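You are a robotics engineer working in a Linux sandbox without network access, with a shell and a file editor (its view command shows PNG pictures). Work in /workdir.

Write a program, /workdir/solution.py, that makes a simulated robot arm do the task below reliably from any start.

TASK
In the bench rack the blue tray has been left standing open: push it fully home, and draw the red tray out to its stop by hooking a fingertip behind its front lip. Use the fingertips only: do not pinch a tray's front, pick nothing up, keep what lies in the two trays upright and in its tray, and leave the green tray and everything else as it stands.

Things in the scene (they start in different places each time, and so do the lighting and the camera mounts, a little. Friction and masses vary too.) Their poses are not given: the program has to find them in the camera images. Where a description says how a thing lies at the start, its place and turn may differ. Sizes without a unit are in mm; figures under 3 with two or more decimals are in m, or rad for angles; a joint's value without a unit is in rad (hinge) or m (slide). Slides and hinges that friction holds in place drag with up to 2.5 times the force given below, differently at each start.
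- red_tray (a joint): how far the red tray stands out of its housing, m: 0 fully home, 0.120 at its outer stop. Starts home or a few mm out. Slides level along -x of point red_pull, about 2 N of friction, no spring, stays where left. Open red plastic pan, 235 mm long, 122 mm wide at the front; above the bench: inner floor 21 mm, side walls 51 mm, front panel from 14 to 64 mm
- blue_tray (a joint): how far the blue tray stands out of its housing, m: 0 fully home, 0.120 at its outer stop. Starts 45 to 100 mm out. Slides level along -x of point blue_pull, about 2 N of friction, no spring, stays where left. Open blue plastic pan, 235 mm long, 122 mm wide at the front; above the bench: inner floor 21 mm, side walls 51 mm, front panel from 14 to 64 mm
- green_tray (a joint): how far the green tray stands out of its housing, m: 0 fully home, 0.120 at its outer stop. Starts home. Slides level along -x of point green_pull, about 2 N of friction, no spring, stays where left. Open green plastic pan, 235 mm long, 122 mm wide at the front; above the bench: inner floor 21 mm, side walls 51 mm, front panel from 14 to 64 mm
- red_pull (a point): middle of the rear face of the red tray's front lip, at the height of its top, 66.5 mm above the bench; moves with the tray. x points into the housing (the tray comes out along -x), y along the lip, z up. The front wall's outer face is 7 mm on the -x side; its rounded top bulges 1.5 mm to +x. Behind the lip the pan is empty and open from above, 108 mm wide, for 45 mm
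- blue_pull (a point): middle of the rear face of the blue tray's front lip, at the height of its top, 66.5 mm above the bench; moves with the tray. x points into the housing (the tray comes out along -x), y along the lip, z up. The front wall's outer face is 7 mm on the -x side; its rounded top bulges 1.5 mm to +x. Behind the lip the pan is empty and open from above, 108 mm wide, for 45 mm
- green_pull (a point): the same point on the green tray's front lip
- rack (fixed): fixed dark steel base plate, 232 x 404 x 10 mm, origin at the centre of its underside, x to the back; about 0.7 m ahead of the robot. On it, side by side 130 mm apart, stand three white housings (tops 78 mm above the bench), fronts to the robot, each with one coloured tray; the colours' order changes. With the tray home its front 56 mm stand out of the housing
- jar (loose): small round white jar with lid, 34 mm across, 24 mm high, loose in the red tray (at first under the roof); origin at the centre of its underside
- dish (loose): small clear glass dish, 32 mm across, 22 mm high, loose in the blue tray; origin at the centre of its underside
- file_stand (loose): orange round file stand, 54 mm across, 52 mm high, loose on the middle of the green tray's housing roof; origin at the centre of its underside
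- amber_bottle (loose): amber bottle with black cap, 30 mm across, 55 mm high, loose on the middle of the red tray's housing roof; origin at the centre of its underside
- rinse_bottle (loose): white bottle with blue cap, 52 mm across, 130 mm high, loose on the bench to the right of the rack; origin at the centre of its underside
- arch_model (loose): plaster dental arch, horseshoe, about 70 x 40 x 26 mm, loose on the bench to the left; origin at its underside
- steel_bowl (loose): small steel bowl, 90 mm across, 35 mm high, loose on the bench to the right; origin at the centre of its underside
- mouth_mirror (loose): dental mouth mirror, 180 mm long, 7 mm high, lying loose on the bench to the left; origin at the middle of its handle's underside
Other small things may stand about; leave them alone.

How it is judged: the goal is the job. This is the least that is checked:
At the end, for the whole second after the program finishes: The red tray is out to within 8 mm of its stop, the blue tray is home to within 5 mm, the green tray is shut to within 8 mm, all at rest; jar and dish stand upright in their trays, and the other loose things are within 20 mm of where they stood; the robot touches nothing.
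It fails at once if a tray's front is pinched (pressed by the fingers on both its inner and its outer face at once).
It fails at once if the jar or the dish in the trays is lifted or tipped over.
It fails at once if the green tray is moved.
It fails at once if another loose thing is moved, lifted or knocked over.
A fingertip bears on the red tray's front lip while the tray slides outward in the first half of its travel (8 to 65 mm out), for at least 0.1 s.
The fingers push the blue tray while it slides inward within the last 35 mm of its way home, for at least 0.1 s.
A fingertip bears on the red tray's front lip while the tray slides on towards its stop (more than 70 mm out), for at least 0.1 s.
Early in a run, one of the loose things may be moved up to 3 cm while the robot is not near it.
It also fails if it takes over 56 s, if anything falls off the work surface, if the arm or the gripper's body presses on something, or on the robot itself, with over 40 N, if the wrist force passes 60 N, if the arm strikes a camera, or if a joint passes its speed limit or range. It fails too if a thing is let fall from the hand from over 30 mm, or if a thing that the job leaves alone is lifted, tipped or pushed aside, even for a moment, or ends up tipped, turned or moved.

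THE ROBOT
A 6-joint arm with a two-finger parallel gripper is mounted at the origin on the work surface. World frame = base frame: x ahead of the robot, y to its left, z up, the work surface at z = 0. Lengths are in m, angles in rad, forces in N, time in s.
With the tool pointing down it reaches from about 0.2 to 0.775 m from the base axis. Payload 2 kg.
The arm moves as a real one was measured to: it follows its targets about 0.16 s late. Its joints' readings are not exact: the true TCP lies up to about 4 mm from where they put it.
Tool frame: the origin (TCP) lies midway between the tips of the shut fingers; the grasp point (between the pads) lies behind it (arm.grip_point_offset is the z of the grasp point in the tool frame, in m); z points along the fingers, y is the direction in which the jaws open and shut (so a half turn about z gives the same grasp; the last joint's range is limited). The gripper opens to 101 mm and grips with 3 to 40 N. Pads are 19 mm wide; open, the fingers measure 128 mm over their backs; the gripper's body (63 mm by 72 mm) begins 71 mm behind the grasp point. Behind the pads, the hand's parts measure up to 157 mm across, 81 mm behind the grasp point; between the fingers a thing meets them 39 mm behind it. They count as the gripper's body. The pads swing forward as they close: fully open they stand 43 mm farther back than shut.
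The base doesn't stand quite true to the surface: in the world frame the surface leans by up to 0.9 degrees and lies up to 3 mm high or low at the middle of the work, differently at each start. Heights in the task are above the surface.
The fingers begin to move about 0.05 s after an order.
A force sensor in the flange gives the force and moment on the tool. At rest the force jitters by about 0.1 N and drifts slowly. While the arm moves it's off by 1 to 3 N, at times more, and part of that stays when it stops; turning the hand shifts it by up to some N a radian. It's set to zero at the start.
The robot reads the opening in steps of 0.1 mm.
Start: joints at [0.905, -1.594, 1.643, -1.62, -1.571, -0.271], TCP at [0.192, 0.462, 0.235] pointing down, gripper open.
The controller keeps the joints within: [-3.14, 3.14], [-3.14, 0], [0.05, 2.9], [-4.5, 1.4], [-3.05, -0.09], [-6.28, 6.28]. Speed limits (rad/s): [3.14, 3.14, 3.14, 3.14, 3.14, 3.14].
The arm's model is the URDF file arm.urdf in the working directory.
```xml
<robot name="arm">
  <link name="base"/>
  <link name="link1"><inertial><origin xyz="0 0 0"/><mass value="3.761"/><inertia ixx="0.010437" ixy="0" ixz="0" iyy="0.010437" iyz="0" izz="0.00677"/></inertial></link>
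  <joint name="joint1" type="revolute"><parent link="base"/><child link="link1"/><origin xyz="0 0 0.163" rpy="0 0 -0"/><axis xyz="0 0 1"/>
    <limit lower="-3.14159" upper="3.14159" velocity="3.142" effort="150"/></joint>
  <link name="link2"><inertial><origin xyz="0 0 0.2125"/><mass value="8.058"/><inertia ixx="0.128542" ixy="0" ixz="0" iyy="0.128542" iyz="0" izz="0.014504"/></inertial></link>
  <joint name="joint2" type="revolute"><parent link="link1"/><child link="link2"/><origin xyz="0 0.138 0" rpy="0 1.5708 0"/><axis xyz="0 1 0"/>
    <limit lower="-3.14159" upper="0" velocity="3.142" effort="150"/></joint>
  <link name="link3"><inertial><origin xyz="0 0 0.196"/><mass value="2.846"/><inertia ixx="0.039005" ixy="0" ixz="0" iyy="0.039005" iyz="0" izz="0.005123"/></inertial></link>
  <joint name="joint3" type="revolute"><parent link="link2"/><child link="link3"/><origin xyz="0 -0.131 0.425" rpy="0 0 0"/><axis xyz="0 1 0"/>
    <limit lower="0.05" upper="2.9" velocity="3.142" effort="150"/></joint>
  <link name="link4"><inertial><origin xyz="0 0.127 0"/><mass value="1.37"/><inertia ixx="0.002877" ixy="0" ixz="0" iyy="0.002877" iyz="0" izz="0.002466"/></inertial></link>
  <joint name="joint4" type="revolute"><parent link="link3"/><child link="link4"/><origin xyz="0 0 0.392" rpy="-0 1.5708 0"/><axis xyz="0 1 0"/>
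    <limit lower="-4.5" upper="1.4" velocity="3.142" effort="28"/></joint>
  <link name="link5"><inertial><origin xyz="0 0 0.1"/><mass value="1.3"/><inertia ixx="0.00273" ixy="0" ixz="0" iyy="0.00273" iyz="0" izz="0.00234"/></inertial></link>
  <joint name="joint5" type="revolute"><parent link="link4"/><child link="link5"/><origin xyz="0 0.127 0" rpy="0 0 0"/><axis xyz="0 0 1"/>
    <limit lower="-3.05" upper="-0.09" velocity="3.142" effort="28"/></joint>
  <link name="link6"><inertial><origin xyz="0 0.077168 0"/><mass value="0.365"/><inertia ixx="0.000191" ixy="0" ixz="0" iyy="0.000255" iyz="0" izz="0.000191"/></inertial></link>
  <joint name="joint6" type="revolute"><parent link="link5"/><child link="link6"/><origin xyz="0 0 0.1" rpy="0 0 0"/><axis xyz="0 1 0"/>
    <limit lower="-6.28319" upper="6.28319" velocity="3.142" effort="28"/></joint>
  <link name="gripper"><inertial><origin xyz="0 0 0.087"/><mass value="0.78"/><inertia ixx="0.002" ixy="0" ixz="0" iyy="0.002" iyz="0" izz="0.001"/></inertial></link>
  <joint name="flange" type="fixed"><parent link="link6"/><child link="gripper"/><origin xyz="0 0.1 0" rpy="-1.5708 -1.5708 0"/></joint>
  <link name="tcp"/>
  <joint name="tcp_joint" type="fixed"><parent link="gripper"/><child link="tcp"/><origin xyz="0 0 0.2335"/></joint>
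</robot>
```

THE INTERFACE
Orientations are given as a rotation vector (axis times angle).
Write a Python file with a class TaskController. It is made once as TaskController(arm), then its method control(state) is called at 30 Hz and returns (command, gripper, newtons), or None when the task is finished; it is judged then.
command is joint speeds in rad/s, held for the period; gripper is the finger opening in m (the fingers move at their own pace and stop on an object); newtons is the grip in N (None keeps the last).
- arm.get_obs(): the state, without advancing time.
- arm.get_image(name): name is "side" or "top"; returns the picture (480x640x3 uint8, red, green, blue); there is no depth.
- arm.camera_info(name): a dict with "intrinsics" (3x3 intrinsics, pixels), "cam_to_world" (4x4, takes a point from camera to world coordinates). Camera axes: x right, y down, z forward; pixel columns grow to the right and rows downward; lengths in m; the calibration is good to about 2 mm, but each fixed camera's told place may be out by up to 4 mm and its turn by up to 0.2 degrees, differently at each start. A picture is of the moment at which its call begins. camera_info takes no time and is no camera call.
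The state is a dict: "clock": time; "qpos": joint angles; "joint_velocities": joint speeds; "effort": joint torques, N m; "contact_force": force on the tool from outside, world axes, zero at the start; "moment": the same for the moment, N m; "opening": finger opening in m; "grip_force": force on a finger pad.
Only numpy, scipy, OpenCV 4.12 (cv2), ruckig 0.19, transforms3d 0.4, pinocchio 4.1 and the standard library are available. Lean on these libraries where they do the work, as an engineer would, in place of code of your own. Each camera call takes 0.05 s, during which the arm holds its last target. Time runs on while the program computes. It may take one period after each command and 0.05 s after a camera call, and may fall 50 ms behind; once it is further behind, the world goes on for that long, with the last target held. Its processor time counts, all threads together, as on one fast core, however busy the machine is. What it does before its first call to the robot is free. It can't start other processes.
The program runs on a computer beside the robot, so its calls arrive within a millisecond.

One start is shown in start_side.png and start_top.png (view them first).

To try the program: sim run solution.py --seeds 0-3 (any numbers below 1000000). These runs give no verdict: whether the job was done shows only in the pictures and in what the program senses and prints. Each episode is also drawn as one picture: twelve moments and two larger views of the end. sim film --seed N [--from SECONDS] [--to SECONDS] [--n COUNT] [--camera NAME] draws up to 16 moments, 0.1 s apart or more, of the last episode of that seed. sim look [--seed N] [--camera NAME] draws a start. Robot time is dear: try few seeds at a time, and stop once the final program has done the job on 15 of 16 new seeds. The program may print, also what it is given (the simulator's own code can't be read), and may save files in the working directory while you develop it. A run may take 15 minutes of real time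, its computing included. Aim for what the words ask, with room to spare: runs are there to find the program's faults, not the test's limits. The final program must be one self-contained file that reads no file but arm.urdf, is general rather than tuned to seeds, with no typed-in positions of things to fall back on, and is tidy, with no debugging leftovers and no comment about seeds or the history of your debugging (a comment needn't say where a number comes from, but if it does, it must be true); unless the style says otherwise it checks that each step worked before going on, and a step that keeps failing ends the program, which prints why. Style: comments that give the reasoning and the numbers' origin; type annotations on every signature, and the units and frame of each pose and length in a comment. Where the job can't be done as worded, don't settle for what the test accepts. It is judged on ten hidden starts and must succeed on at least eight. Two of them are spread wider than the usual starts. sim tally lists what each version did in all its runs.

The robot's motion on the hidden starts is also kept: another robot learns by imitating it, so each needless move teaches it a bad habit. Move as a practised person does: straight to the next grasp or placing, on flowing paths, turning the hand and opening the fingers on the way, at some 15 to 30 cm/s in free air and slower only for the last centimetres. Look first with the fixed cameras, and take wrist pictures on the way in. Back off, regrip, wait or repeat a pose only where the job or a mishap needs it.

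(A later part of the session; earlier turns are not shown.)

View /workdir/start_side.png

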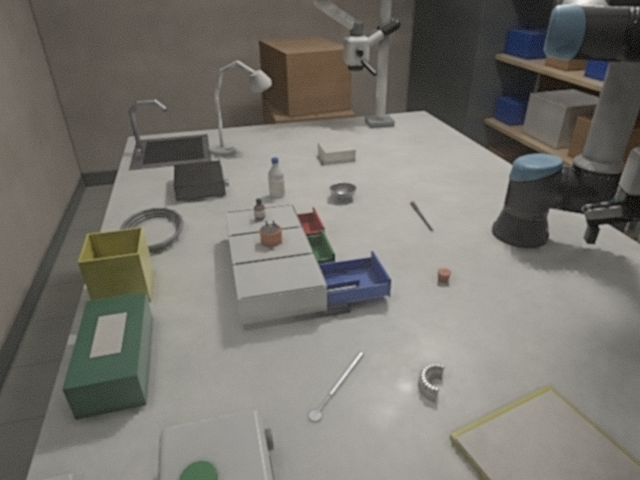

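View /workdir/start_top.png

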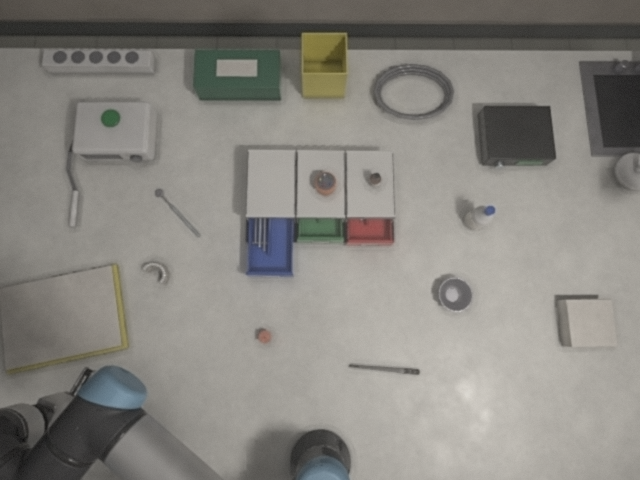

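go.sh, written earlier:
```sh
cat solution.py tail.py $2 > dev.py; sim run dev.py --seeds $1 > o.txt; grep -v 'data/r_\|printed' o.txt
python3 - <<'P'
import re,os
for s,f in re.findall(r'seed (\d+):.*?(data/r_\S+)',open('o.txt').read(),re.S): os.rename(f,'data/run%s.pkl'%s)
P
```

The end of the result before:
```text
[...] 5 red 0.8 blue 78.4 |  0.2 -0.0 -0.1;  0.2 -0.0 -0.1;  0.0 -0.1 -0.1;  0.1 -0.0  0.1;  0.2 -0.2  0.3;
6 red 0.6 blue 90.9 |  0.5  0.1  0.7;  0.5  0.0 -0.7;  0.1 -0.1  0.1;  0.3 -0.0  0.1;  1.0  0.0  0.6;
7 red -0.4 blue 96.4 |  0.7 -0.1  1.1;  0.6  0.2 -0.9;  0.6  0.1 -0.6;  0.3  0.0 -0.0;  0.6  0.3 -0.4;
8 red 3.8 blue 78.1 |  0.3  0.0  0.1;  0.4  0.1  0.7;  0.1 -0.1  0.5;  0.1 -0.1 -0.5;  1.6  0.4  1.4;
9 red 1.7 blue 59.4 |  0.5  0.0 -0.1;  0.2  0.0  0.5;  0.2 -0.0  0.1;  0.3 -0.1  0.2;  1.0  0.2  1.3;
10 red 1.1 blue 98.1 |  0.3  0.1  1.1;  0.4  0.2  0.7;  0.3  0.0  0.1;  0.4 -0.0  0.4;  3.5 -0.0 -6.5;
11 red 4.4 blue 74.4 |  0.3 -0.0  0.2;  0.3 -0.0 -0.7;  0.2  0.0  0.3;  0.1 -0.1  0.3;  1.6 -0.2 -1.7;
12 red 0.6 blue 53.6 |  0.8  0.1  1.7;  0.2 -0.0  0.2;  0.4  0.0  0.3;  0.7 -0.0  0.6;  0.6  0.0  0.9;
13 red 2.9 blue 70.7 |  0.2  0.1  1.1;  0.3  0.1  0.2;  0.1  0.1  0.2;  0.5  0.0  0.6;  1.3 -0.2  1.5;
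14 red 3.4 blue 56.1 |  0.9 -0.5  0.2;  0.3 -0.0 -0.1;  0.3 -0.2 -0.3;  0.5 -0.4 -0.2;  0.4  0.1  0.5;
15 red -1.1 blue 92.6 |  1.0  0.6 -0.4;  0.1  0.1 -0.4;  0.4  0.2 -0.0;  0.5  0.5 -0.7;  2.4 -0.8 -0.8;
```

```bash
cd /workdir; cat > fault.py <<'E'

_B2=TaskController
class TaskController(_B2):
    seen=()
    def _once(s,name,step):
        global WORK_HEIGHT
        WORK_HEIGHT=LIP_TOP+(-0.018 if name in s.seen else 0.012); s.seen+=(name,)
        yield from step()
    def _push_blue(s): return s._once('b',super()._push_blue)
    def _draw_red(s): return s._once('r',super()._draw_red)
E
bash go.sh 6 fault.py; cat solution.py; awk 'length>105' solution.py
```

```text
seed 6: ran (21.73 s, 0.25 s of it while the program computed)
  peaks (forces smoothed over 0.04 s; joint_speed as a share of its limit): {'wrist_N': 22.53, 'joint_speed': 0.26}
    Attempt 1: the blue tray's stop was not felt.
    blue miss 1.7 t 10.88 out 90 lane -130 yaw -2.2
    Attempt 1: the red tray's stop was not felt.
    red miss 1.4 t 19.26 out 1 lane 0 yaw -2.2
    Done: both stops were felt, and the side camera sees red 118 mm and blue 0 mm out.
seed 6 drawn, picture: /workdir/pics/film_27_6.png
1 run
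"""Push the blue tray home and draw the red tray out with the shut fingertips.

The top camera finds the rack. The hand, pointing down, then makes three flowing
strokes: in to push the blue tray home, over the red tray's lip to draw it out, and
up and clear. Each tray's stop is felt with the force sensor, and the side camera
checks the result.

Units are m, rad, s and N. Two frames are used:
  world: the robot's base frame.
  rack:  origin on the bench under the middle tray's pull point when that tray is
         home; x into the housings, y along the lips to the left, z up.
"""

import itertools
from dataclasses import dataclass, replace
from typing import Any, Generator, Optional

import cv2
import numpy as np
import pinocchio as pin
from scipy.ndimage import uniform_filter1d
from scipy.optimize import least_squares

# ---- The rack, from the task's description (m, rack frame) ----
PITCH = 0.130           # from one tray to the next
TRAVEL = 0.120          # from home to the outer stop
FRONT_THICKNESS = 0.007
FRONT_HALF_WIDTH = 0.061
FRONT_BOTTOM = 0.014
LIP_TOP = 0.0665
LIP_BULGE = 0.0015
WALL_TOP = 0.051
POCKET_LENGTH = 0.045   # the empty part of the pan behind the lip
ROOF_TOP = 0.078
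HOUSING_FRONT = 0.056 - FRONT_THICKNESS
# ---- The rack, estimated from the camera pictures (m, rack frame) ----
PAN_HALF_WIDTH = 0.057
PAN_BOTTOM = 0.018
ROOF_UNDERSIDE = 0.072
HOUSING_BACK = 0.230

# ---- The robot, from its description ----
PERIOD = 1 / 30          # s
LAG = 0.16               # s by which the arm trails its targets
TIP_HALF_WIDTH = 0.0095  # m along tool x: half a pad
JOINT_SPEED = 2.0        # rad/s, well under the limit of 3.14
GRIP_FORCE = 10.0        # N; the fingers only have to stay shut

# ---- Heights of the TCP (m, rack z). The bench's lean and offset and the joints'
# errors can add up to about 11 mm. ----
WORK_HEIGHT = LIP_TOP - 0.018   # overlaps the lip, and is 27 mm above a tray's floor
HOVER_HEIGHT = LIP_TOP + 0.022  # passes over the lips
PARK_HEIGHT = LIP_TOP + 0.050   # leaves the trays in the side camera's sight

# ---- Motion and touch ----
FREE_SPEED = 0.28     # m/s
NEAR_SPEED = 0.15     # m/s within a few centimetres of a tray
SLIDE_SPEED = 0.09    # m/s; tipping the squat jar or dish takes a jolt of some 0.4 m/s
CREEP_SPEED = 0.016   # m/s; the target then runs under 3 mm ahead of the arm
ACCELERATION = 0.7    # m/s^2
RELEASE = 0.008       # m to back off from a contact before rising, so as not to rub the lip
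SEEN_MARGIN = 0.011   # m of doubt about a stop placed by the cameras
FELT_MARGIN = 0.007   # m of doubt about a stop placed from the other tray's felt stop
STOP_FORCE = 8.5      # N; above a slide's friction (5 N at most) plus 3 N of sensor error
BLOCKED_FORCE = 22.0  # N; well above STOP_FORCE and well under the wrist's limit of 60 N
ATTEMPTS = 2          # at each tray

COLOURS = ("red", "green", "blue")  # in the order of the picture's channels

Box = tuple[tuple[float, float], ...]  # its spans along x, y and z: m, rack
Command = tuple[np.ndarray, float, float]  # joint speeds (rad/s), opening (m), grip (N)
Motion = Generator[Command, None, None]


class StepFailed(Exception):
    """A step did not work; the message says why."""


@dataclass(frozen=True)
class Leg:
    """One straight piece of a stroke."""

    end: np.ndarray     # of the TCP: m, world
    speed: float        # m/s at most
    blend: float = 0.0  # m before and after `end` over which the corner is rounded


@dataclass(frozen=True)
class Rack:
    """Where the rack and its trays stand."""

    origin: np.ndarray      # of the rack frame: m, world
    yaw: float              # of the rack frame: rad about world z
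    lane: dict[str, float]  # each tray's centre line: m, rack y
    out: dict[str, float]   # how far each tray stands out: m along rack -x

    @property
    def axes(self) -> np.ndarray:
        """The rack's axes as columns, in the world frame."""
        return pin.rpy.rpyToMatrix(0.0, 0.0, self.yaw)

    def to_world(self, points: Any) -> np.ndarray:
        """Points (m) from the rack frame to the world frame."""
        return np.asarray(points) @ self.axes.T + self.origin

    def from_world(self, points: np.ndarray) -> np.ndarray:
        """Points (m) from the world frame to the rack frame."""
        return (points - self.origin) @ self.axes


# --------------------------------------------------------------------------- seeing

class View:
    """One picture with its calibration, split into patches of the trays' colours."""

    def __init__(self, image: np.ndarray, info: dict[str, Any]) -> None:
        self.intrinsics = np.asarray(info["intrinsics"])  # pixels
        pose = np.asarray(info["cam_to_world"])
        self.axes, self.position = pose[:3, :3], pose[:3, 3]  # world; m
        # The grey bench fills most of the picture, so the median colour is the light's.
        light = np.median(image[::8, ::8].reshape(-1, 3), axis=0)
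        smooth = cv2.GaussianBlur(image, (3, 3), 0.6)
        planes = [p.astype(np.float32) / float(k) for p, k in zip(cv2.split(smooth), light)]
        brightest, darkest = np.maximum.reduce(planes), np.minimum.reduce(planes)
        # White things take a faint tint from the light, in proportion to their brightness.
        least_lead = np.maximum(0.04, 0.10 * darkest - 0.02)
        self.patches = {}  # per colour, a list of outlines: pixels
        for i, colour in enumerate(COLOURS):
            lead = (planes[i] - (planes[i - 1] + planes[i - 2]) / 2) * (planes[i] == brightest)
            self.patches[colour] = self._outlines(lead, least_lead)

    @staticmethod
    def _outlines(lead: np.ndarray, least_lead: np.ndarray) -> list[np.ndarray]:
        """Outlines (pixels) of the patches where one channel leads the other two.

        The lead is a share of the bench's brightness. Haze and shade weaken it, so a
        blurred edge is put where the lead falls to half of the patch's own.
        """
        nearby = cv2.dilate(lead, np.ones((9, 9), np.uint8))
        tinted = (lead > np.maximum(least_lead, 0.3 * nearby)).astype(np.uint8)
        _, labels, stats, _ = cv2.connectedComponentsWithStats(tinted, connectivity=4)
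        outlines = []
        for label in 1 + np.flatnonzero(stats[1:, cv2.CC_STAT_AREA] > 80):
            u, v, width, height, _ = stats[label]
            window = np.s_[v:v + height, u:u + width]
            patch = labels[window] == label
            patch &= lead[window] > 0.5 * np.minimum(nearby[window], np.median(lead[window][patch]))
            contours, _ = cv2.findContours(patch.astype(np.uint8), cv2.RETR_EXTERNAL,
                                           cv2.CHAIN_APPROX_NONE)
            outlines.append(max(contours, key=cv2.contourArea)[:, 0] + np.array([u, v], float))
        return outlines

    def project(self, points: np.ndarray) -> np.ndarray:
        """The pixels at which points (m, world) appear."""
        rays = (points - self.position) @ self.axes @ self.intrinsics.T
        return rays[..., :2] / rays[..., 2:]

    def unproject(self, pixels: np.ndarray, height: float) -> np.ndarray:
        """The points (m, world) at a height (m, world z) that appear at these pixels."""
        rays = np.c_[pixels, np.ones(len(pixels))] @ np.linalg.inv(self.intrinsics).T @ self.axes.T
        return self.position + rays * (height - self.position[2]) / rays[:, 2:]


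def guess_rack(view: View) -> Rack:
    """Pick, in the top view, the red, green and blue patch that lie as the trays must."""
    shut_area = 2 * FRONT_HALF_WIDTH * (HOUSING_FRONT + FRONT_THICKNESS)  # m^2
    candidates = []
    for colour in COLOURS:
        found = []  # the patches' centres: m, world xy
        for outline in view.patches[colour]:
            flat = view.unproject(outline, WALL_TOP)[:, :2].astype(np.float32)
            # A tray shows 1 (home) to 3.1 (fully out) times the area of a shut one.
            if 0.5 < cv2.contourArea(flat) / shut_area < 4.0:
                found.append(np.array(cv2.minAreaRect(flat)[0]))
        candidates.append(found)

    best, least_misfit = None, 0.04  # m; well under the half pitch that would mix up lanes
    for red, green, blue in itertools.product(*candidates):
        # Red and green both start (nearly) home, so they line up along the rack's y.
        left = (red - green) / np.linalg.norm(red - green) * np.sign(red[1] - green[1])
        back = np.array([left[1], -left[0]])
        across = np.array([red, green, blue]) @ left
        lanes = (np.argsort(np.argsort(across)) - 1) * PITCH
        blue_out = 2 * (green - blue) @ back  # a patch's centre moves half as far as its tray
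        misfit = (np.abs(across - across.mean() - lanes).sum()
                  + abs(blue_out - np.clip(blue_out, 0.0, TRAVEL)))
        if misfit < least_misfit:
            origin = green - lanes[1] * left - (HOUSING_FRONT - FRONT_THICKNESS) / 2 * back
            least_misfit = misfit
            best = Rack(np.r_[origin, 0.0], float(np.arctan2(back[1], back[0])),
                        dict(zip(COLOURS, lanes)), {"red": 0.0, "green": 0.0, "blue": blue_out})
    if best is None:
        raise StepFailed("the top camera shows no three trays side by side")
    return best


def hull_distance(view: View, rack: Rack, boxes: list[Box], pixels: np.ndarray) -> np.ndarray:
    """Distance (pixels, negative inside) to the convex outline around these boxes."""
    corners = view.project(rack.to_world([c for box in boxes for c in itertools.product(*box)]))
    hull = corners[cv2.convexHull(corners.astype(np.float32), returnPoints=False)[:, 0]]
    edges = np.diff(hull, axis=0, append=hull[:1])
    normals = edges[:, ::-1] * (1, -1) / np.hypot(*edges.T)[:, None]
    return (normals @ pixels.T - (normals * hull).sum(axis=1)[:, None]).max(axis=0)


def tray_boxes(rack: Rack, colour: str) -> list[Box]:
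    """A tray's front panel and its pan, the latter running on under the roof."""
    x, y = -rack.out[colour], rack.lane[colour]  # the pull point: m, rack
    return [((x - FRONT_THICKNESS, x), (y - FRONT_HALF_WIDTH, y + FRONT_HALF_WIDTH),
             (FRONT_BOTTOM, LIP_TOP)),
            ((x, HOUSING_BACK - TRAVEL), (y - PAN_HALF_WIDTH, y + PAN_HALF_WIDTH),
             (PAN_BOTTOM, WALL_TOP))]


def tray_distance(view: View, rack: Rack, colour: str, pixels: np.ndarray) -> np.ndarray:
    """Distance (pixels, negative inside) to the outline of what the camera sees of a tray."""
    def distance(*boxes: Box) -> np.ndarray:
        return hull_distance(view, rack, list(boxes), pixels)

    # The seam between panel and pan must not pass for an edge, so the pan is drawn
    # on through the panel and then trimmed to the outline around both.
    front, pan = tray_boxes(rack, colour)
    long_pan = ((pan[0][0] - 0.05, pan[0][1]), pan[1], pan[2])
    tray = np.maximum(np.minimum(distance(front), distance(long_pan)), distance(front, pan))

    # A tray is hidden by the roofs, by its housing's near wall and by trays nearer the camera.
    lane, camera_y = rack.lane[colour], rack.from_world(view.position)[1]  # m, rack y
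    near = np.copysign(1.0, camera_y - lane)
    housing = (HOUSING_FRONT, HOUSING_BACK)
    covers = [(housing, (-1.5 * PITCH, 1.5 * PITCH), (ROOF_UNDERSIDE, ROOF_TOP)),
              (housing, (lane + near * FRONT_HALF_WIDTH, lane + near * PITCH / 2), (0.0, ROOF_TOP))]
    for other in COLOURS:
        if abs(rack.lane[other] - camera_y) < abs(lane - camera_y):
            covers += tray_boxes(rack, other)
    return np.maximum(tray, -np.min([distance(box) for box in covers], axis=0))


def fit_rack(view: View, guess: Rack) -> Rack:
    """Fit the rack's pose and the red and blue trays' travel to the coloured outlines."""
    outlines = {}
    for colour in COLOURS:
        own = [patch for patch in view.patches[colour]
               if tray_distance(view, guess, colour, patch.mean(axis=0)[None])[0] < 2.0]
        if not own:
            raise StepFailed(f"the {colour} tray is not seen where it should be")
        outlines[colour] = np.vstack(own)

    def rack_at(values: np.ndarray) -> Rack:
        x, y, yaw, red, blue, _ = values
        return Rack(np.array([x, y, 0.0]), yaw, guess.lane, {"red": red, "green": 0.0, "blue": blue})

    def misfit(values: np.ndarray) -> np.ndarray:
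        rack, blur = rack_at(values), values[-1]  # blur shifts every outline alike: pixels
        return np.concatenate([tray_distance(view, rack, c, outlines[c]) for c in COLOURS]) - blur

    start = [*guess.origin[:2], guess.yaw, guess.out["red"], guess.out["blue"], 0.0]
    # The robust loss discounts the notches that labels and contents cut into the outlines.
    fit = least_squares(misfit, start, loss="cauchy", x_scale=[0.003, 0.003, 0.02, 0.003, 0.003, 1.0],
                        ftol=1e-3, max_nfev=20)
    if np.median(np.abs(fit.fun)) > 1.5:
        raise StepFailed("the coloured outlines do not match the rack")
    return rack_at(fit.x)


def locate_rack(top: View, side: View) -> Rack:
    """Find the rack from above, and average in the side view to shrink calibration errors."""
    first = fit_rack(top, guess_rack(top))
    try:
        second = fit_rack(side, first)
    except StepFailed:
        return first  # glare can wash the colours out at the side camera's low angle
    # Calibration and the bench's lean explain no more than about 20 mm and 2 degrees.
    if np.linalg.norm(second.origin - first.origin) > 0.02 or abs(second.yaw - first.yaw) > 0.035:
        return first
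    return Rack((first.origin + second.origin) / 2, (first.yaw + second.yaw) / 2, first.lane,
                {c: (first.out[c] + second.out[c]) / 2 for c in COLOURS})


def measure_trays(view: View, rack: Rack) -> dict[str, float]:
    """How far each tray stands out now (m), wherever red and blue have been left."""
    for colour in ("red", "blue"):
        pixels = np.vstack([np.empty((0, 2)), *view.patches[colour]])
        trials = [replace(rack, out={**rack.out, colour: out}) for out in np.linspace(0, TRAVEL, 13)]
        matches = [np.sum(np.abs(tray_distance(view, t, colour, pixels)) < 3.0) for t in trials]
        rack = trials[int(np.argmax(matches))]
    return fit_rack(view, rack).out


# --------------------------------------------------------------------------- moving

class Kinematics:
    """Forward and inverse kinematics of the TCP."""

    def __init__(self) -> None:
        self.model = pin.buildModelFromUrdf("arm.urdf")
        self.data = self.model.createData()
        self.tcp = self.model.getFrameId("tcp")

    def pose(self, joints: np.ndarray) -> pin.SE3:
        """The TCP's pose (m, world) at these joint angles (rad)."""
        pin.framesForwardKinematics(self.model, self.data, joints)
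        return self.data.oMf[self.tcp].copy()

    def solve(self, goal: pin.SE3, joints: np.ndarray) -> np.ndarray:
        """Joint angles (rad) for a TCP pose (m, world), by Newton steps from nearby angles."""
        for _ in range(10):
            error = pin.log6(self.pose(joints).actInv(goal)).vector
            if np.linalg.norm(error) < 1e-6:
                if np.all((self.model.lowerPositionLimit < joints)
                          & (joints < self.model.upperPositionLimit)):
                    return joints
                break
            jacobian = pin.computeFrameJacobian(self.model, self.data, joints, self.tcp, pin.LOCAL)
            joints = joints + np.linalg.solve(jacobian, error)
        raise StepFailed("the path leaves the arm's reach")


def plan_stroke(start: np.ndarray, legs: list[Leg]) -> np.ndarray:
    """TCP positions (m, world), one a period, from rest at `start` (m, world) along the legs."""
    corners = np.array([start] + [leg.end for leg in legs])
    spans = np.diff(corners, axis=0)
    lengths = np.maximum(np.linalg.norm(spans, axis=1), 1e-9)
    headings = spans / lengths[:, None]

    # Straight pieces joined by parabolas; a parabola takes at most half of either leg.
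    u = np.linspace(0.0, 1.0, 41)[1:, None]
    points, limits = [start], [0.0]  # m, world; m/s
    for i, leg in enumerate(legs[:-1]):
        enter = leg.end - headings[i] * min(leg.blend, 0.49 * lengths[i])
        leave = leg.end + headings[i + 1] * min(leg.blend, 0.49 * lengths[i + 1])
        points.extend(points[-1] + u * (enter - points[-1]))
        points.extend((1 - u) ** 2 * enter + 2 * u * (1 - u) * leg.end + u ** 2 * leave)
        limits.extend([leg.speed] * len(u))
        limits.extend(np.linspace(leg.speed, legs[i + 1].speed, len(u)))
    points.extend(points[-1] + u * (legs[-1].end - points[-1]))
    limits.extend([legs[-1].speed] * (len(u) - 1) + [0.0])

    # The fastest speeds that keep to the legs' limits and to ACCELERATION, along and across.
    path = np.array(points)
    arc = np.r_[0.0, np.cumsum(np.linalg.norm(np.diff(path, axis=0), axis=1) + 1e-9)]
    curvature = np.linalg.norm(np.gradient(np.gradient(path, arc, axis=0), arc, axis=0), axis=1)
    squared = np.minimum(np.square(limits), ACCELERATION / (curvature + 1e-9))
    speeds = np.sqrt(np.min(squared + 2 * ACCELERATION * np.abs(arc[:, None] - arc), axis=1))
    times = np.r_[0.0, np.cumsum(2 * np.diff(arc) / (speeds[1:] + speeds[:-1]))]
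    ticks = np.arange(0.0, times[-1] + 2 * PERIOD, PERIOD)
    samples = np.column_stack([np.interp(ticks, times, axis) for axis in path.T])
    return uniform_filter1d(samples, 3, axis=0, mode="nearest")  # softens the jerk


class TaskController:
    """Runs the job as a generator that yields one command a period."""

    def __init__(self, arm: Any) -> None:
        self.arm = arm
        self.kinematics = Kinematics()
        self.state = arm.get_obs()
        # The arm trails its targets, so paths go on from the target and not from the reading.
        self.target = np.array(self.state["qpos"])  # rad
        self.heading = np.zeros(3)  # of the last motion: unit vector, world
        self.force_offset = np.zeros(3)  # what the sensor reads without contact: N, world
        self.rack: Rack
        self.job = self._job()

    def control(self, state: dict[str, Any]) -> Optional[Command]:
        """The next command, or None when the job is done or given up."""
        self.state = state
        try:
            return next(self.job, None)
        except StepFailed as failure:
            print(f"Giving up: {failure}.")
            return None

    def _job(self) -> Motion:
        """Look, shut blue, open red, lift clear and check."""
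        self.rack = locate_rack(self._view("top"), self._view("side"))
        for step in (self._push_blue, self._draw_red):
            for attempt in range(1, ATTEMPTS + 1):
                try:
                    yield from step()
                    break
                except StepFailed as failure:
                    print(f"Attempt {attempt}: {failure}.")
                    yield from self._withdraw()
                    if attempt == ATTEMPTS:
                        raise
                    self.rack = replace(self.rack, out=measure_trays(self._view("side"), self.rack))
        yield from self._withdraw()
        self._report()

    def _push_blue(self) -> Motion:
        """Swoop down in front of the blue tray and push on its front until it is home."""
        home = -FRONT_THICKNESS - TIP_HALF_WIDTH  # TCP with the tray home: m, rack x
        touch = home - self.rack.out["blue"]      # TCP on meeting the tray: m, rack x
        way_in = [Leg(self._point("blue", touch - 0.060, HOVER_HEIGHT), FREE_SPEED, 0.12),
                  Leg(self._point("blue", touch - 0.020, WORK_HEIGHT), NEAR_SPEED, 0.015)]
        miss = yield from self._slide_to_stop("blue", way_in, home, 1.0, SEEN_MARGIN)
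        # The stop shows where the rack is by the arm's own reckoning, which takes
        # the cameras' and the joints' errors out of the tighter move into the red tray.
        self.rack = replace(self.rack, origin=self.rack.to_world([miss, 0.0, 0.0]),
                            out={**self.rack.out, "blue": 0.0})

    def _draw_red(self) -> Motion:
        """Hop over the red tray's lip, dip behind it and draw the tray out to its stop."""
        # The middle of the empty pocket, 12 mm clear of either end, and the stop: m, rack x.
        pocket = (LIP_BULGE + POCKET_LENGTH) / 2 - max(self.rack.out["red"], 0.0)
        stop = LIP_BULGE + TIP_HALF_WIDTH - TRAVEL
        way_in = [*self._way_out(HOVER_HEIGHT),
                  Leg(self._point("red", pocket, HOVER_HEIGHT), FREE_SPEED, 0.025),
                  Leg(self._point("red", pocket, WORK_HEIGHT), SLIDE_SPEED, 0.008)]
        yield from self._slide_to_stop("red", way_in, stop, -1.0, FELT_MARGIN)

    def _slide_to_stop(self, colour: str, way_in: list[Leg], stop: float, sense: float,
                       margin: float) -> Generator[Command, None, float]:
        """Go along `way_in`, then slide a tray along rack x (`sense` +1 or -1) until it stops.

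        The TCP should stop at `stop` (m, rack x); it creeps from `margin` (m) before that,
        and a stop over twice as far off is a failure. Returns found minus expected (m, rack x).
        """
        def ahead(distance: float) -> np.ndarray:
            """The TCP (m, world) this far (m) past the expected stop."""
            return self._point(colour, stop + sense * distance, WORK_HEIGHT)

        direction = sense * self.rack.axes[:, 0]  # world
        legs = list(way_in)
        if (ahead(-margin) - legs[-1].end) @ direction > 0.0:
            legs.append(Leg(ahead(-margin), SLIDE_SPEED, 0.001))
        legs.append(Leg(ahead(2 * margin + LAG * CREEP_SPEED), CREEP_SPEED))

        before = -np.inf  # last period's `past`: m
        for tick, command in enumerate(self._follow(legs)):
            tcp = self._tcp()
            past = (tcp - ahead(0.0)) @ direction  # m
            force = self.state["contact_force"] - self.force_offset  # N, world
            # At its stop a tray pushes back harder than friction can, and the hand stalls.
            stalled = past - before < 0.7 * CREEP_SPEED * PERIOD
            if abs(past) < 2 * margin and stalled and -force @ direction > STOP_FORCE:
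                yield from self._let_up()
                return sense * past
            # For the first moments the force of the previous contact is still dying away.
            if tick * PERIOD > 2 * LAG and np.linalg.norm(force) > BLOCKED_FORCE:
                yield from self._let_up()
                raise StepFailed(f"the hand was blocked short of the {colour} tray's stop")
            if tcp[2] < LIP_TOP and self.state["opening"] > 0.005:
                raise StepFailed("the fingers did not shut")
            # Turning the hand shifts the sensor by several N, so its zero is followed in free air.
            if tcp[2] > ROOF_TOP:
                self.force_offset += 0.25 * force
            before = past
            yield command
        raise StepFailed(f"the {colour} tray's stop was not felt")

    def _let_up(self) -> Motion:
        """Take the target back to where the arm is, or the lagging arm would press on."""
        speeds = np.clip((self.state["qpos"] - self.target) / PERIOD, -JOINT_SPEED, JOINT_SPEED)
        yield speeds, 0.0, GRIP_FORCE
        self.target = self.target + speeds * PERIOD

    def _way_out(self, height: float) -> list[Leg]:
        """Legs that ease the fingertips off what they touch and rise to `height` (m, world z)."""
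        if self._tcp()[2] > height:
            return []
        free = self._tcp() - RELEASE * self.heading  # m, world
        return [Leg(free, NEAR_SPEED, 0.010), Leg(np.r_[free[:2], height], FREE_SPEED, 0.025)]

    def _withdraw(self) -> Motion:
        """Lift the hand clear of the trays and let the arm catch up."""
        legs = self._way_out(PARK_HEIGHT) or [Leg(self._tcp() - RELEASE * self.heading, NEAR_SPEED)]
        yield from self._follow(legs, turn=False)
        for _ in range(round(LAG / PERIOD)):
            yield np.zeros(6), 0.0, GRIP_FORCE

    def _follow(self, legs: list[Leg], turn: bool = True) -> Motion:
        """Move along the legs, shutting the fingers and squaring the hand to the rack on the way."""
        start = self.kinematics.pose(self.target)
        points = plan_stroke(start.translation, legs)
        # Pointing down with the jaws' axis along the lip, both fingertips lie on the same face
        # of a tray's front and cannot pinch it. Of the two such turns, take the nearer.
        squared = [self.rack.axes @ np.diag([s, -s, -1.0]) for s in (1.0, -1.0)]
        swing = min((pin.log3(start.rotation.T @ r) for r in squared), key=np.linalg.norm) * turn
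        # The turn is spread over the first 85 % of the way to the first corner.
        travelled = np.cumsum(np.linalg.norm(np.diff(points, axis=0, prepend=points[:1]), axis=1))
        turning = max(0.85 * np.linalg.norm(legs[0].end - start.translation), 0.05)  # m
        previous = start.translation
        for point, share in zip(points, np.minimum(travelled / turning, 1.0)):
            rotation = start.rotation @ pin.exp3(swing * share ** 2 * (3 - 2 * share))
            speeds = (self.kinematics.solve(pin.SE3(rotation, point), self.target) - self.target) / PERIOD
            speeds /= max(1.0, np.abs(speeds).max() / JOINT_SPEED)
            yield speeds, 0.0, GRIP_FORCE
            # Reached only if the command was sent; the caller may break off instead.
            self.target = self.target + speeds * PERIOD
            if np.linalg.norm(point - previous) > 1e-5:
                self.heading = (point - previous) / np.linalg.norm(point - previous)
            previous = point

    def _report(self) -> None:
        """Check with the side camera that the trays stand where their stops were felt."""
        try:
            out = measure_trays(self._view("side"), self.rack)
        except StepFailed as failure:
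            print(f"Both stops were felt, but the side camera cannot confirm them: {failure}.")
            return
        seen = f"the side camera sees red {out['red'] * 1e3:.0f} mm and blue {out['blue'] * 1e3:.0f} mm out"
        if out["red"] < TRAVEL - SEEN_MARGIN or out["blue"] > SEEN_MARGIN:
            raise StepFailed(f"both stops were felt, yet {seen}")
        print(f"Done: both stops were felt, and {seen}.")

    def _view(self, camera: str) -> View:
        """A fresh picture from a fixed camera."""
        return View(self.arm.get_image(camera), self.arm.camera_info(camera))

    def _tcp(self) -> np.ndarray:
        """Where the joint readings put the TCP: m, world."""
        return self.kinematics.pose(np.asarray(self.state["qpos"])).translation.copy()

    def _point(self, colour: str, x: float, z: float) -> np.ndarray:
        """The point (m, world) on a tray's centre line at `x` and `z` (m, rack)."""
        return self.rack.to_world([x, self.rack.lane[colour], z])
            speeds = (self.kinematics.solve(pin.SE3(rotation, point), self.target) - self.target) / PERIOD
        seen = f"the side camera sees red {out['red'] * 1e3:.0f} mm and blue {out['blue'] * 1e3:.0f} mm out"
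```

```bash
cd /workdir; python3 - <<'E'
t=open('solution.py').read()
def rep(a,b):
    global t
    assert t.count(a)==1,a
    t=t.replace(a,b)
rep("The top camera finds the rack.","The two cameras find the rack.")
rep("            speeds = (self.kinematics.solve(pin.SE3(rotation, point), self.target) - self.target) / PERIOD\n","            joints = self.kinematics.solve(pin.SE3(rotation, point), self.target)\n            speeds = (joints - self.target) / PERIOD\n")
rep('''        seen = f"the side camera sees red {out['red'] * 1e3:.0f} mm and blue {out['blue'] * 1e3:.0f} mm out"''','''        seen = (f"the side camera sees red {out['red'] * 1e3:.0f} mm "
                f"and blue {out['blue'] * 1e3:.0f} mm out")''')
rep("        start = self.kinematics.pose(self.target)\n","        start = self.kinematics.pose(self.target)  # m, world\n")
rep("            tcp = self._tcp()\n            past = (tcp - ahead(0.0)) @ direction  # m\n","            tcp = self._tcp()  # m, world\n            past = (tcp - ahead(0.0)) @ direction  # m beyond the expected stop\n")
rep("        way_in = [Leg(self._point(\"blue\"","        # Stay high over things on the bench until 60 mm short; level out 20 mm short.\n        way_in = [Leg(self._point(\"blue\"")
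rep("    # on through the panel and then","    # 50 mm on through the panel and then")
rep("# ---- The robot, from its description ----","# ---- The robot: figures from its description, and settings within its limits ----")
open('solution.py','w').write(t)
E
cat > sheet.py <<'E'
import re,cv2,numpy as np
T=[]
for s,f in re.findall(r'seed (\d+) drawn, picture: (\S+)',open('o.txt').read()):
    im=cv2.imread(f); a=cv2.resize(im[60:180,85:235],(300,240)); b=im[795:1035,770:1070]; c=im[775:1015,150:490]
    r=np.hstack([a,b,c]); cv2.putText(r,s,(5,20),0,.7,(0,255,255),2); T.append(r)
cv2.imwrite('pics/sheet.png',np.vstack([np.hstack(T[i:i+2]) for i in range(0,len(T),2)]))
E
sim run solution.py --seeds 100-107 > o.txt; grep -v 'printed\|drawn' o.txt | sed 's/(forces.*limit)//'; python3 sheet.py
```

View /workdir/pics/sheet.png

```text
seed 100: ran (9.88 s, 0.17 s of it while the program computed)
  peaks : {'wrist_N': 24.95, 'joint_speed': 0.41}
    Done: both stops were felt, and the side camera sees red 119 mm and blue 1 mm out.
seed 101: ran (10.21 s, 0.16 s of it while the program computed)
  peaks : {'wrist_N': 23.0, 'joint_speed': 0.24}
    Done: both stops were felt, and the side camera sees red 115 mm and blue 0 mm out.
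seed 102: ran (10.6 s, 0.15 s of it while the program computed)
  peaks : {'wrist_N': 24.62, 'joint_speed': 0.26}
    Done: both stops were felt, and the side camera sees red 117 mm and blue -0 mm out.
seed 103: ran (10.72 s, 0.13 s of it while the program computed)
  peaks : {'wrist_N': 27.03, 'joint_speed': 0.24}
    Done: both stops were felt, and the side camera sees red 117 mm and blue -1 mm out.
seed 104: ran (11.29 s, 0.14 s of it while the program computed)
  peaks : {'wrist_N': 20.68, 'joint_speed': 0.25}
    Done: both stops were felt, and the side camera sees red 118 mm and blue -1 mm out.
seed 105: ran (10.11 s, 0.12 s of it while the program computed)
  peaks : {'wrist_N': 22.76, 'joint_speed': 0.44}
    Done: both stops were felt, and the side camera sees red 119 mm and blue -0 mm out.
seed 106: ran (11.02 s, 0.14 s of it while the program computed)
  peaks : {'wrist_N': 23.85, 'joint_speed': 0.25}
    Done: both stops were felt, and the side camera sees red 119 mm and blue -0 mm out.
seed 107: ran (10.28 s, 0.13 s of it while the program computed)
  peaks : {'wrist_N': 24.54, 'joint_speed': 0.22}
    Done: both stops were felt, and the side camera sees red 116 mm and blue -1 mm out.
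8 run
```

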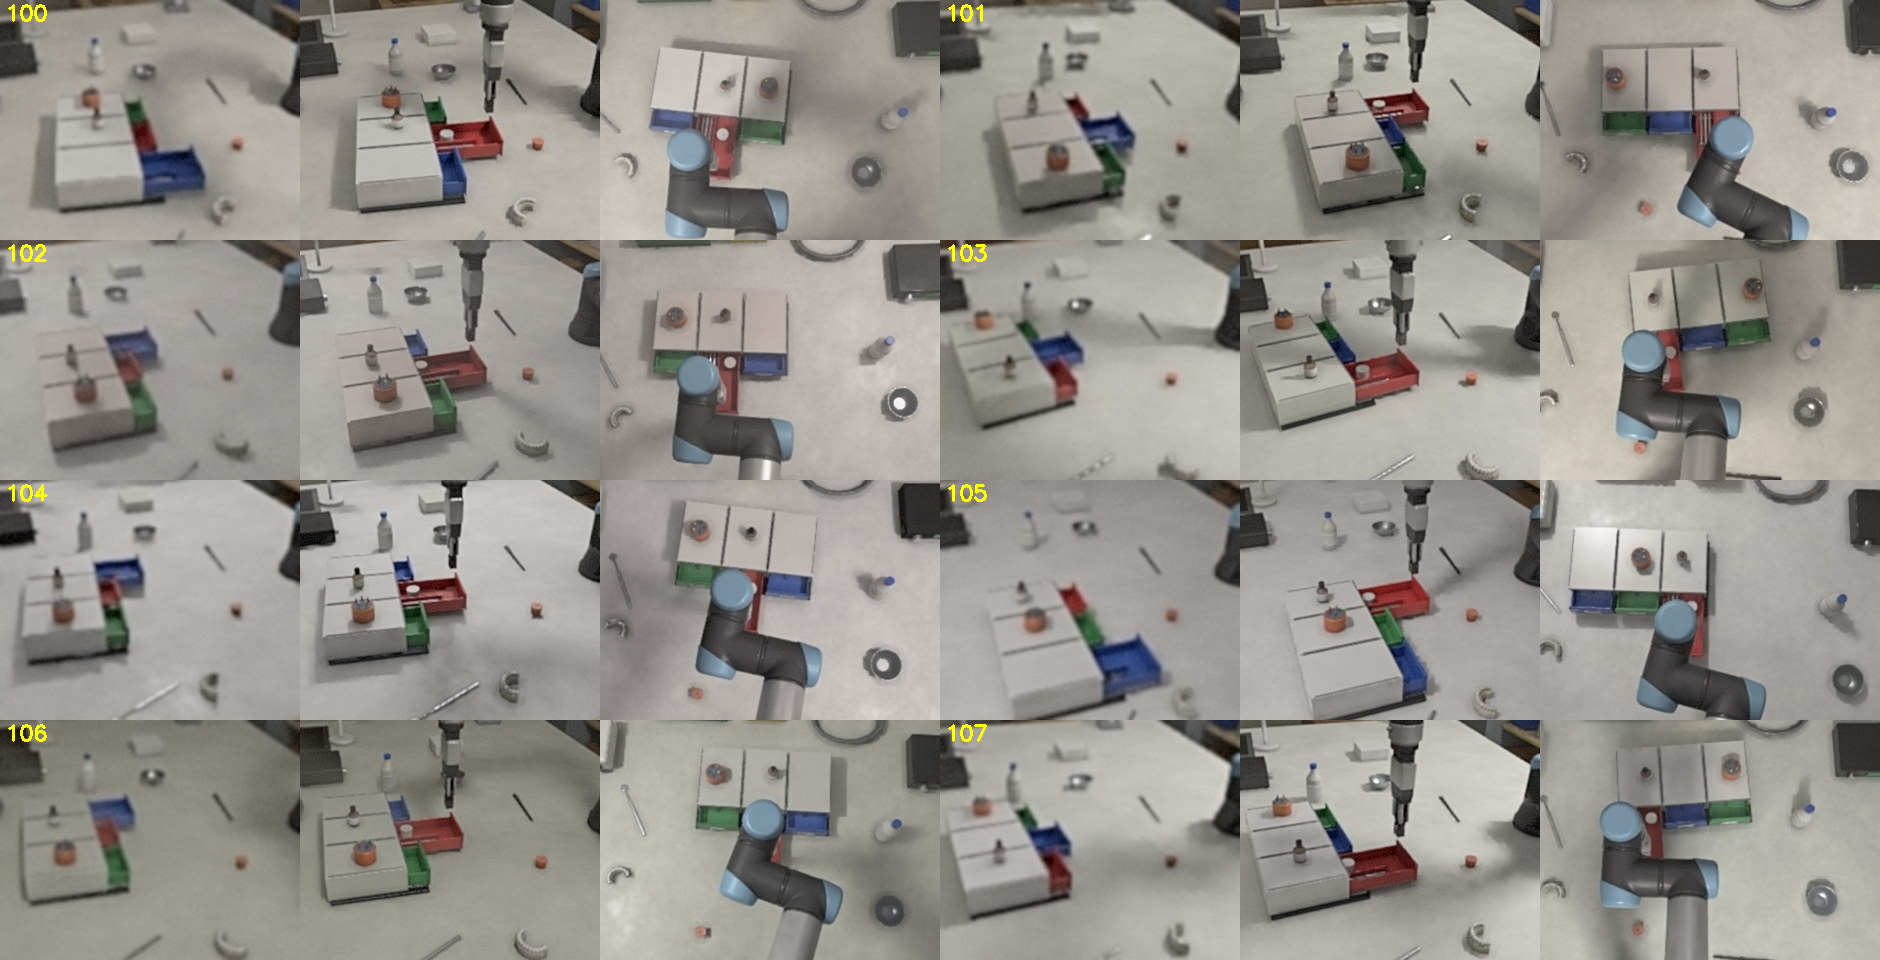

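```bash
cd /workdir; sim run solution.py --seeds 108-115 > o.txt; grep -v 'printed\|drawn' o.txt | sed 's/(forces.*limit)//'; python3 sheet.py; sim tally | tail -12
```

View /workdir/pics/sheet.png

```text
seed 108: ran (10.78 s, 0.13 s of it while the program computed)
  peaks : {'wrist_N': 23.42, 'joint_speed': 0.24}
    Done: both stops were felt, and the side camera sees red 117 mm and blue -3 mm out.
seed 109: ran (9.92 s, 0.1 s of it while the program computed)
  peaks : {'wrist_N': 21.73, 'joint_speed': 0.27}
    Done: both stops were felt, and the side camera sees red 115 mm and blue 0 mm out.
seed 110: ran (11.49 s, 0.11 s of it while the program computed)
  peaks : {'wrist_N': 24.91, 'joint_speed': 0.24}
    Done: both stops were felt, and the side camera sees red 117 mm and blue -4 mm out.
seed 111: ran (10.6 s, 0.12 s of it while the program computed)
  peaks : {'wrist_N': 23.06, 'joint_speed': 0.25}
    Done: both stops were felt, and the side camera sees red 118 mm and blue -0 mm out.
seed 112: ran (11.24 s, 0.16 s of it while the program computed)
  peaks : {'wrist_N': 22.56, 'joint_speed': 0.26}
    Done: both stops were felt, and the side camera sees red 117 mm and blue -3 mm out.
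seed 113: ran (10.13 s, 0.15 s of it while the program computed)
  peaks : {'wrist_N': 23.16, 'joint_speed': 0.21}
    Done: both stops were felt, and the side camera sees red 116 mm and blue 1 mm out.
seed 114: ran (10.58 s, 0.17 s of it while the program computed)
  peaks : {'wrist_N': 23.94, 'joint_speed': 0.21}
    Done: both stops were felt, and the side camera sees red 118 mm and blue -1 mm out.
seed 115: ran (10.61 s, 0.16 s of it while the program computed)
  peaks : {'wrist_N': 20.53, 'joint_speed': 0.22}
    Done: both stops were felt, and the side camera sees red 116 mm and blue -1 mm out.
8 run
version 1, probe.py: 4 runs, on seeds 0-3; peak wrist force 0 N, highest fall 0 mm, largest shift of a thing to be left alone 0 mm
version 2, probe.py: 16 runs, on seeds 0-15; peak wrist force 0 N, highest fall 0 mm, largest shift of a thing to be left alone 0 mm
version 3, dev.py: 2 runs, on seeds 0-1; peak wrist force 34 N, highest fall 0 mm, largest shift of a thing to be left alone 0 mm
version 4, dev.py: 4 runs, on seeds 2-5; peak wrist force 30 N, highest fall 0 mm, largest shift of a thing to be left alone 0 mm
version 5, dev.py: 1 runs, on seeds 6; peak wrist force 22 N, highest fall 0 mm, largest shift of a thing to be left alone 0 mm
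version 6, solution.py as it stands: 16 runs, on seeds 100-115; peak wrist force 27 N, highest fall 0 mm, largest shift of a thing to be left alone 0 mm
```

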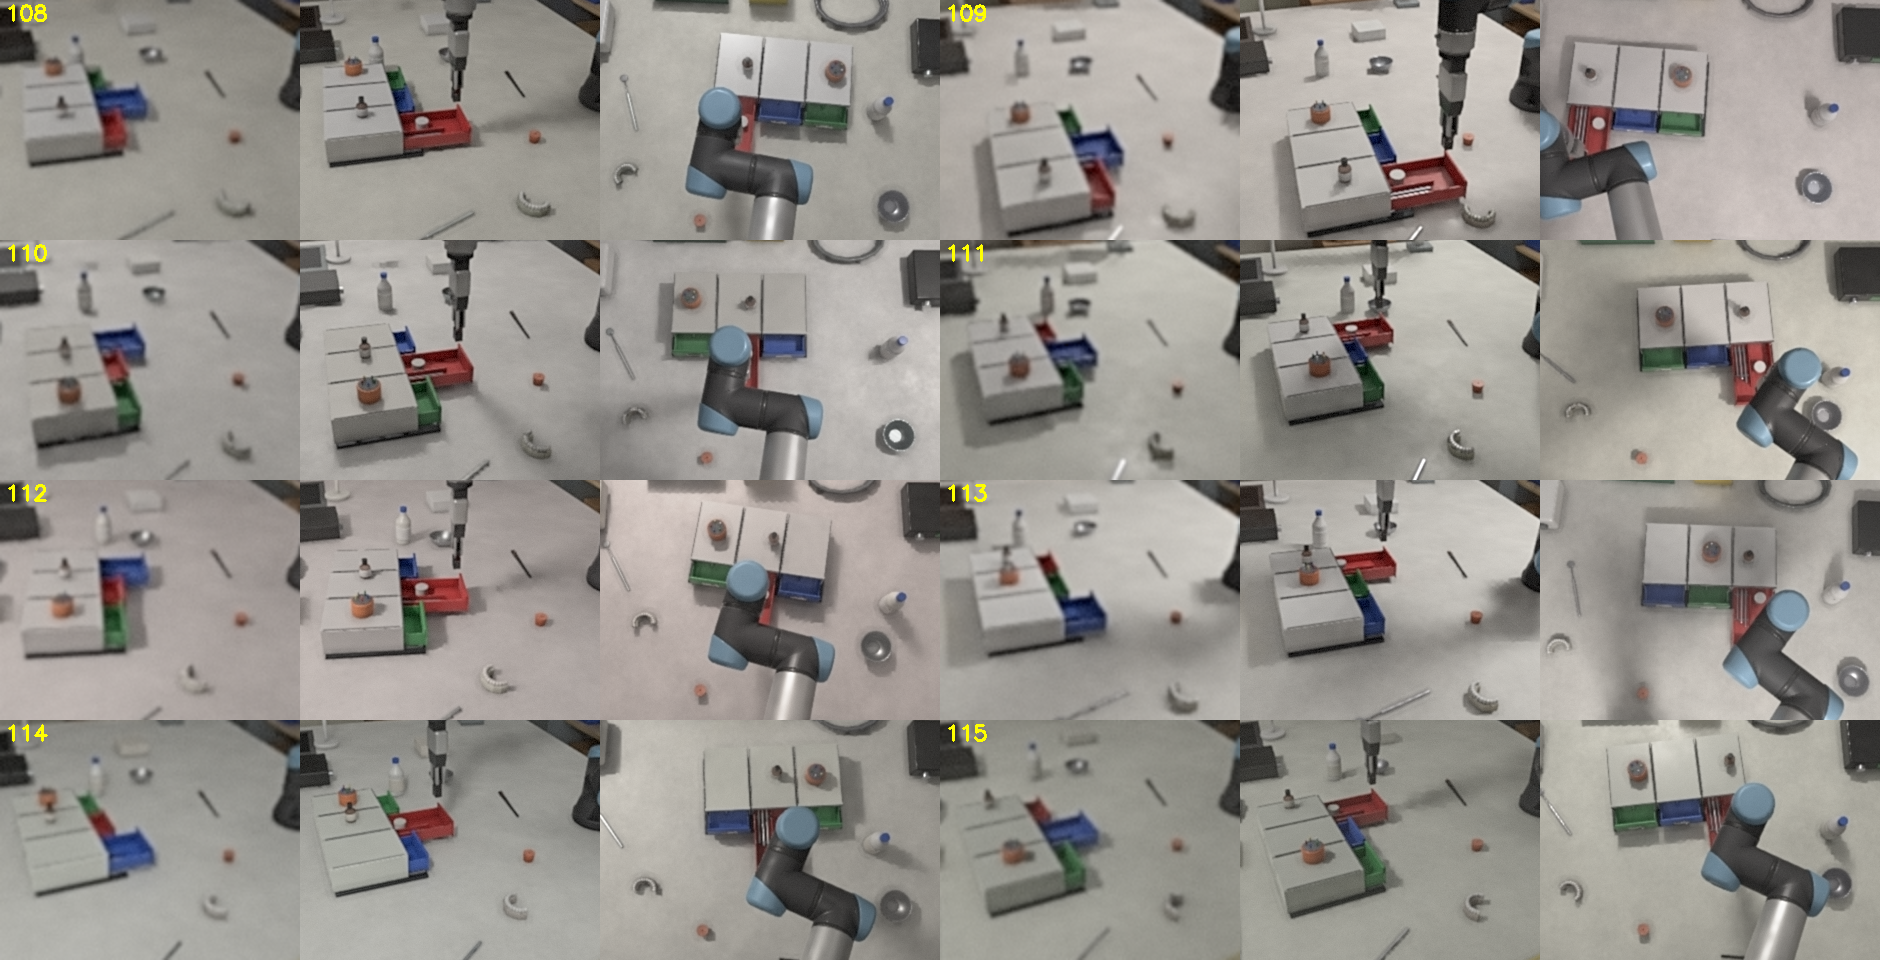

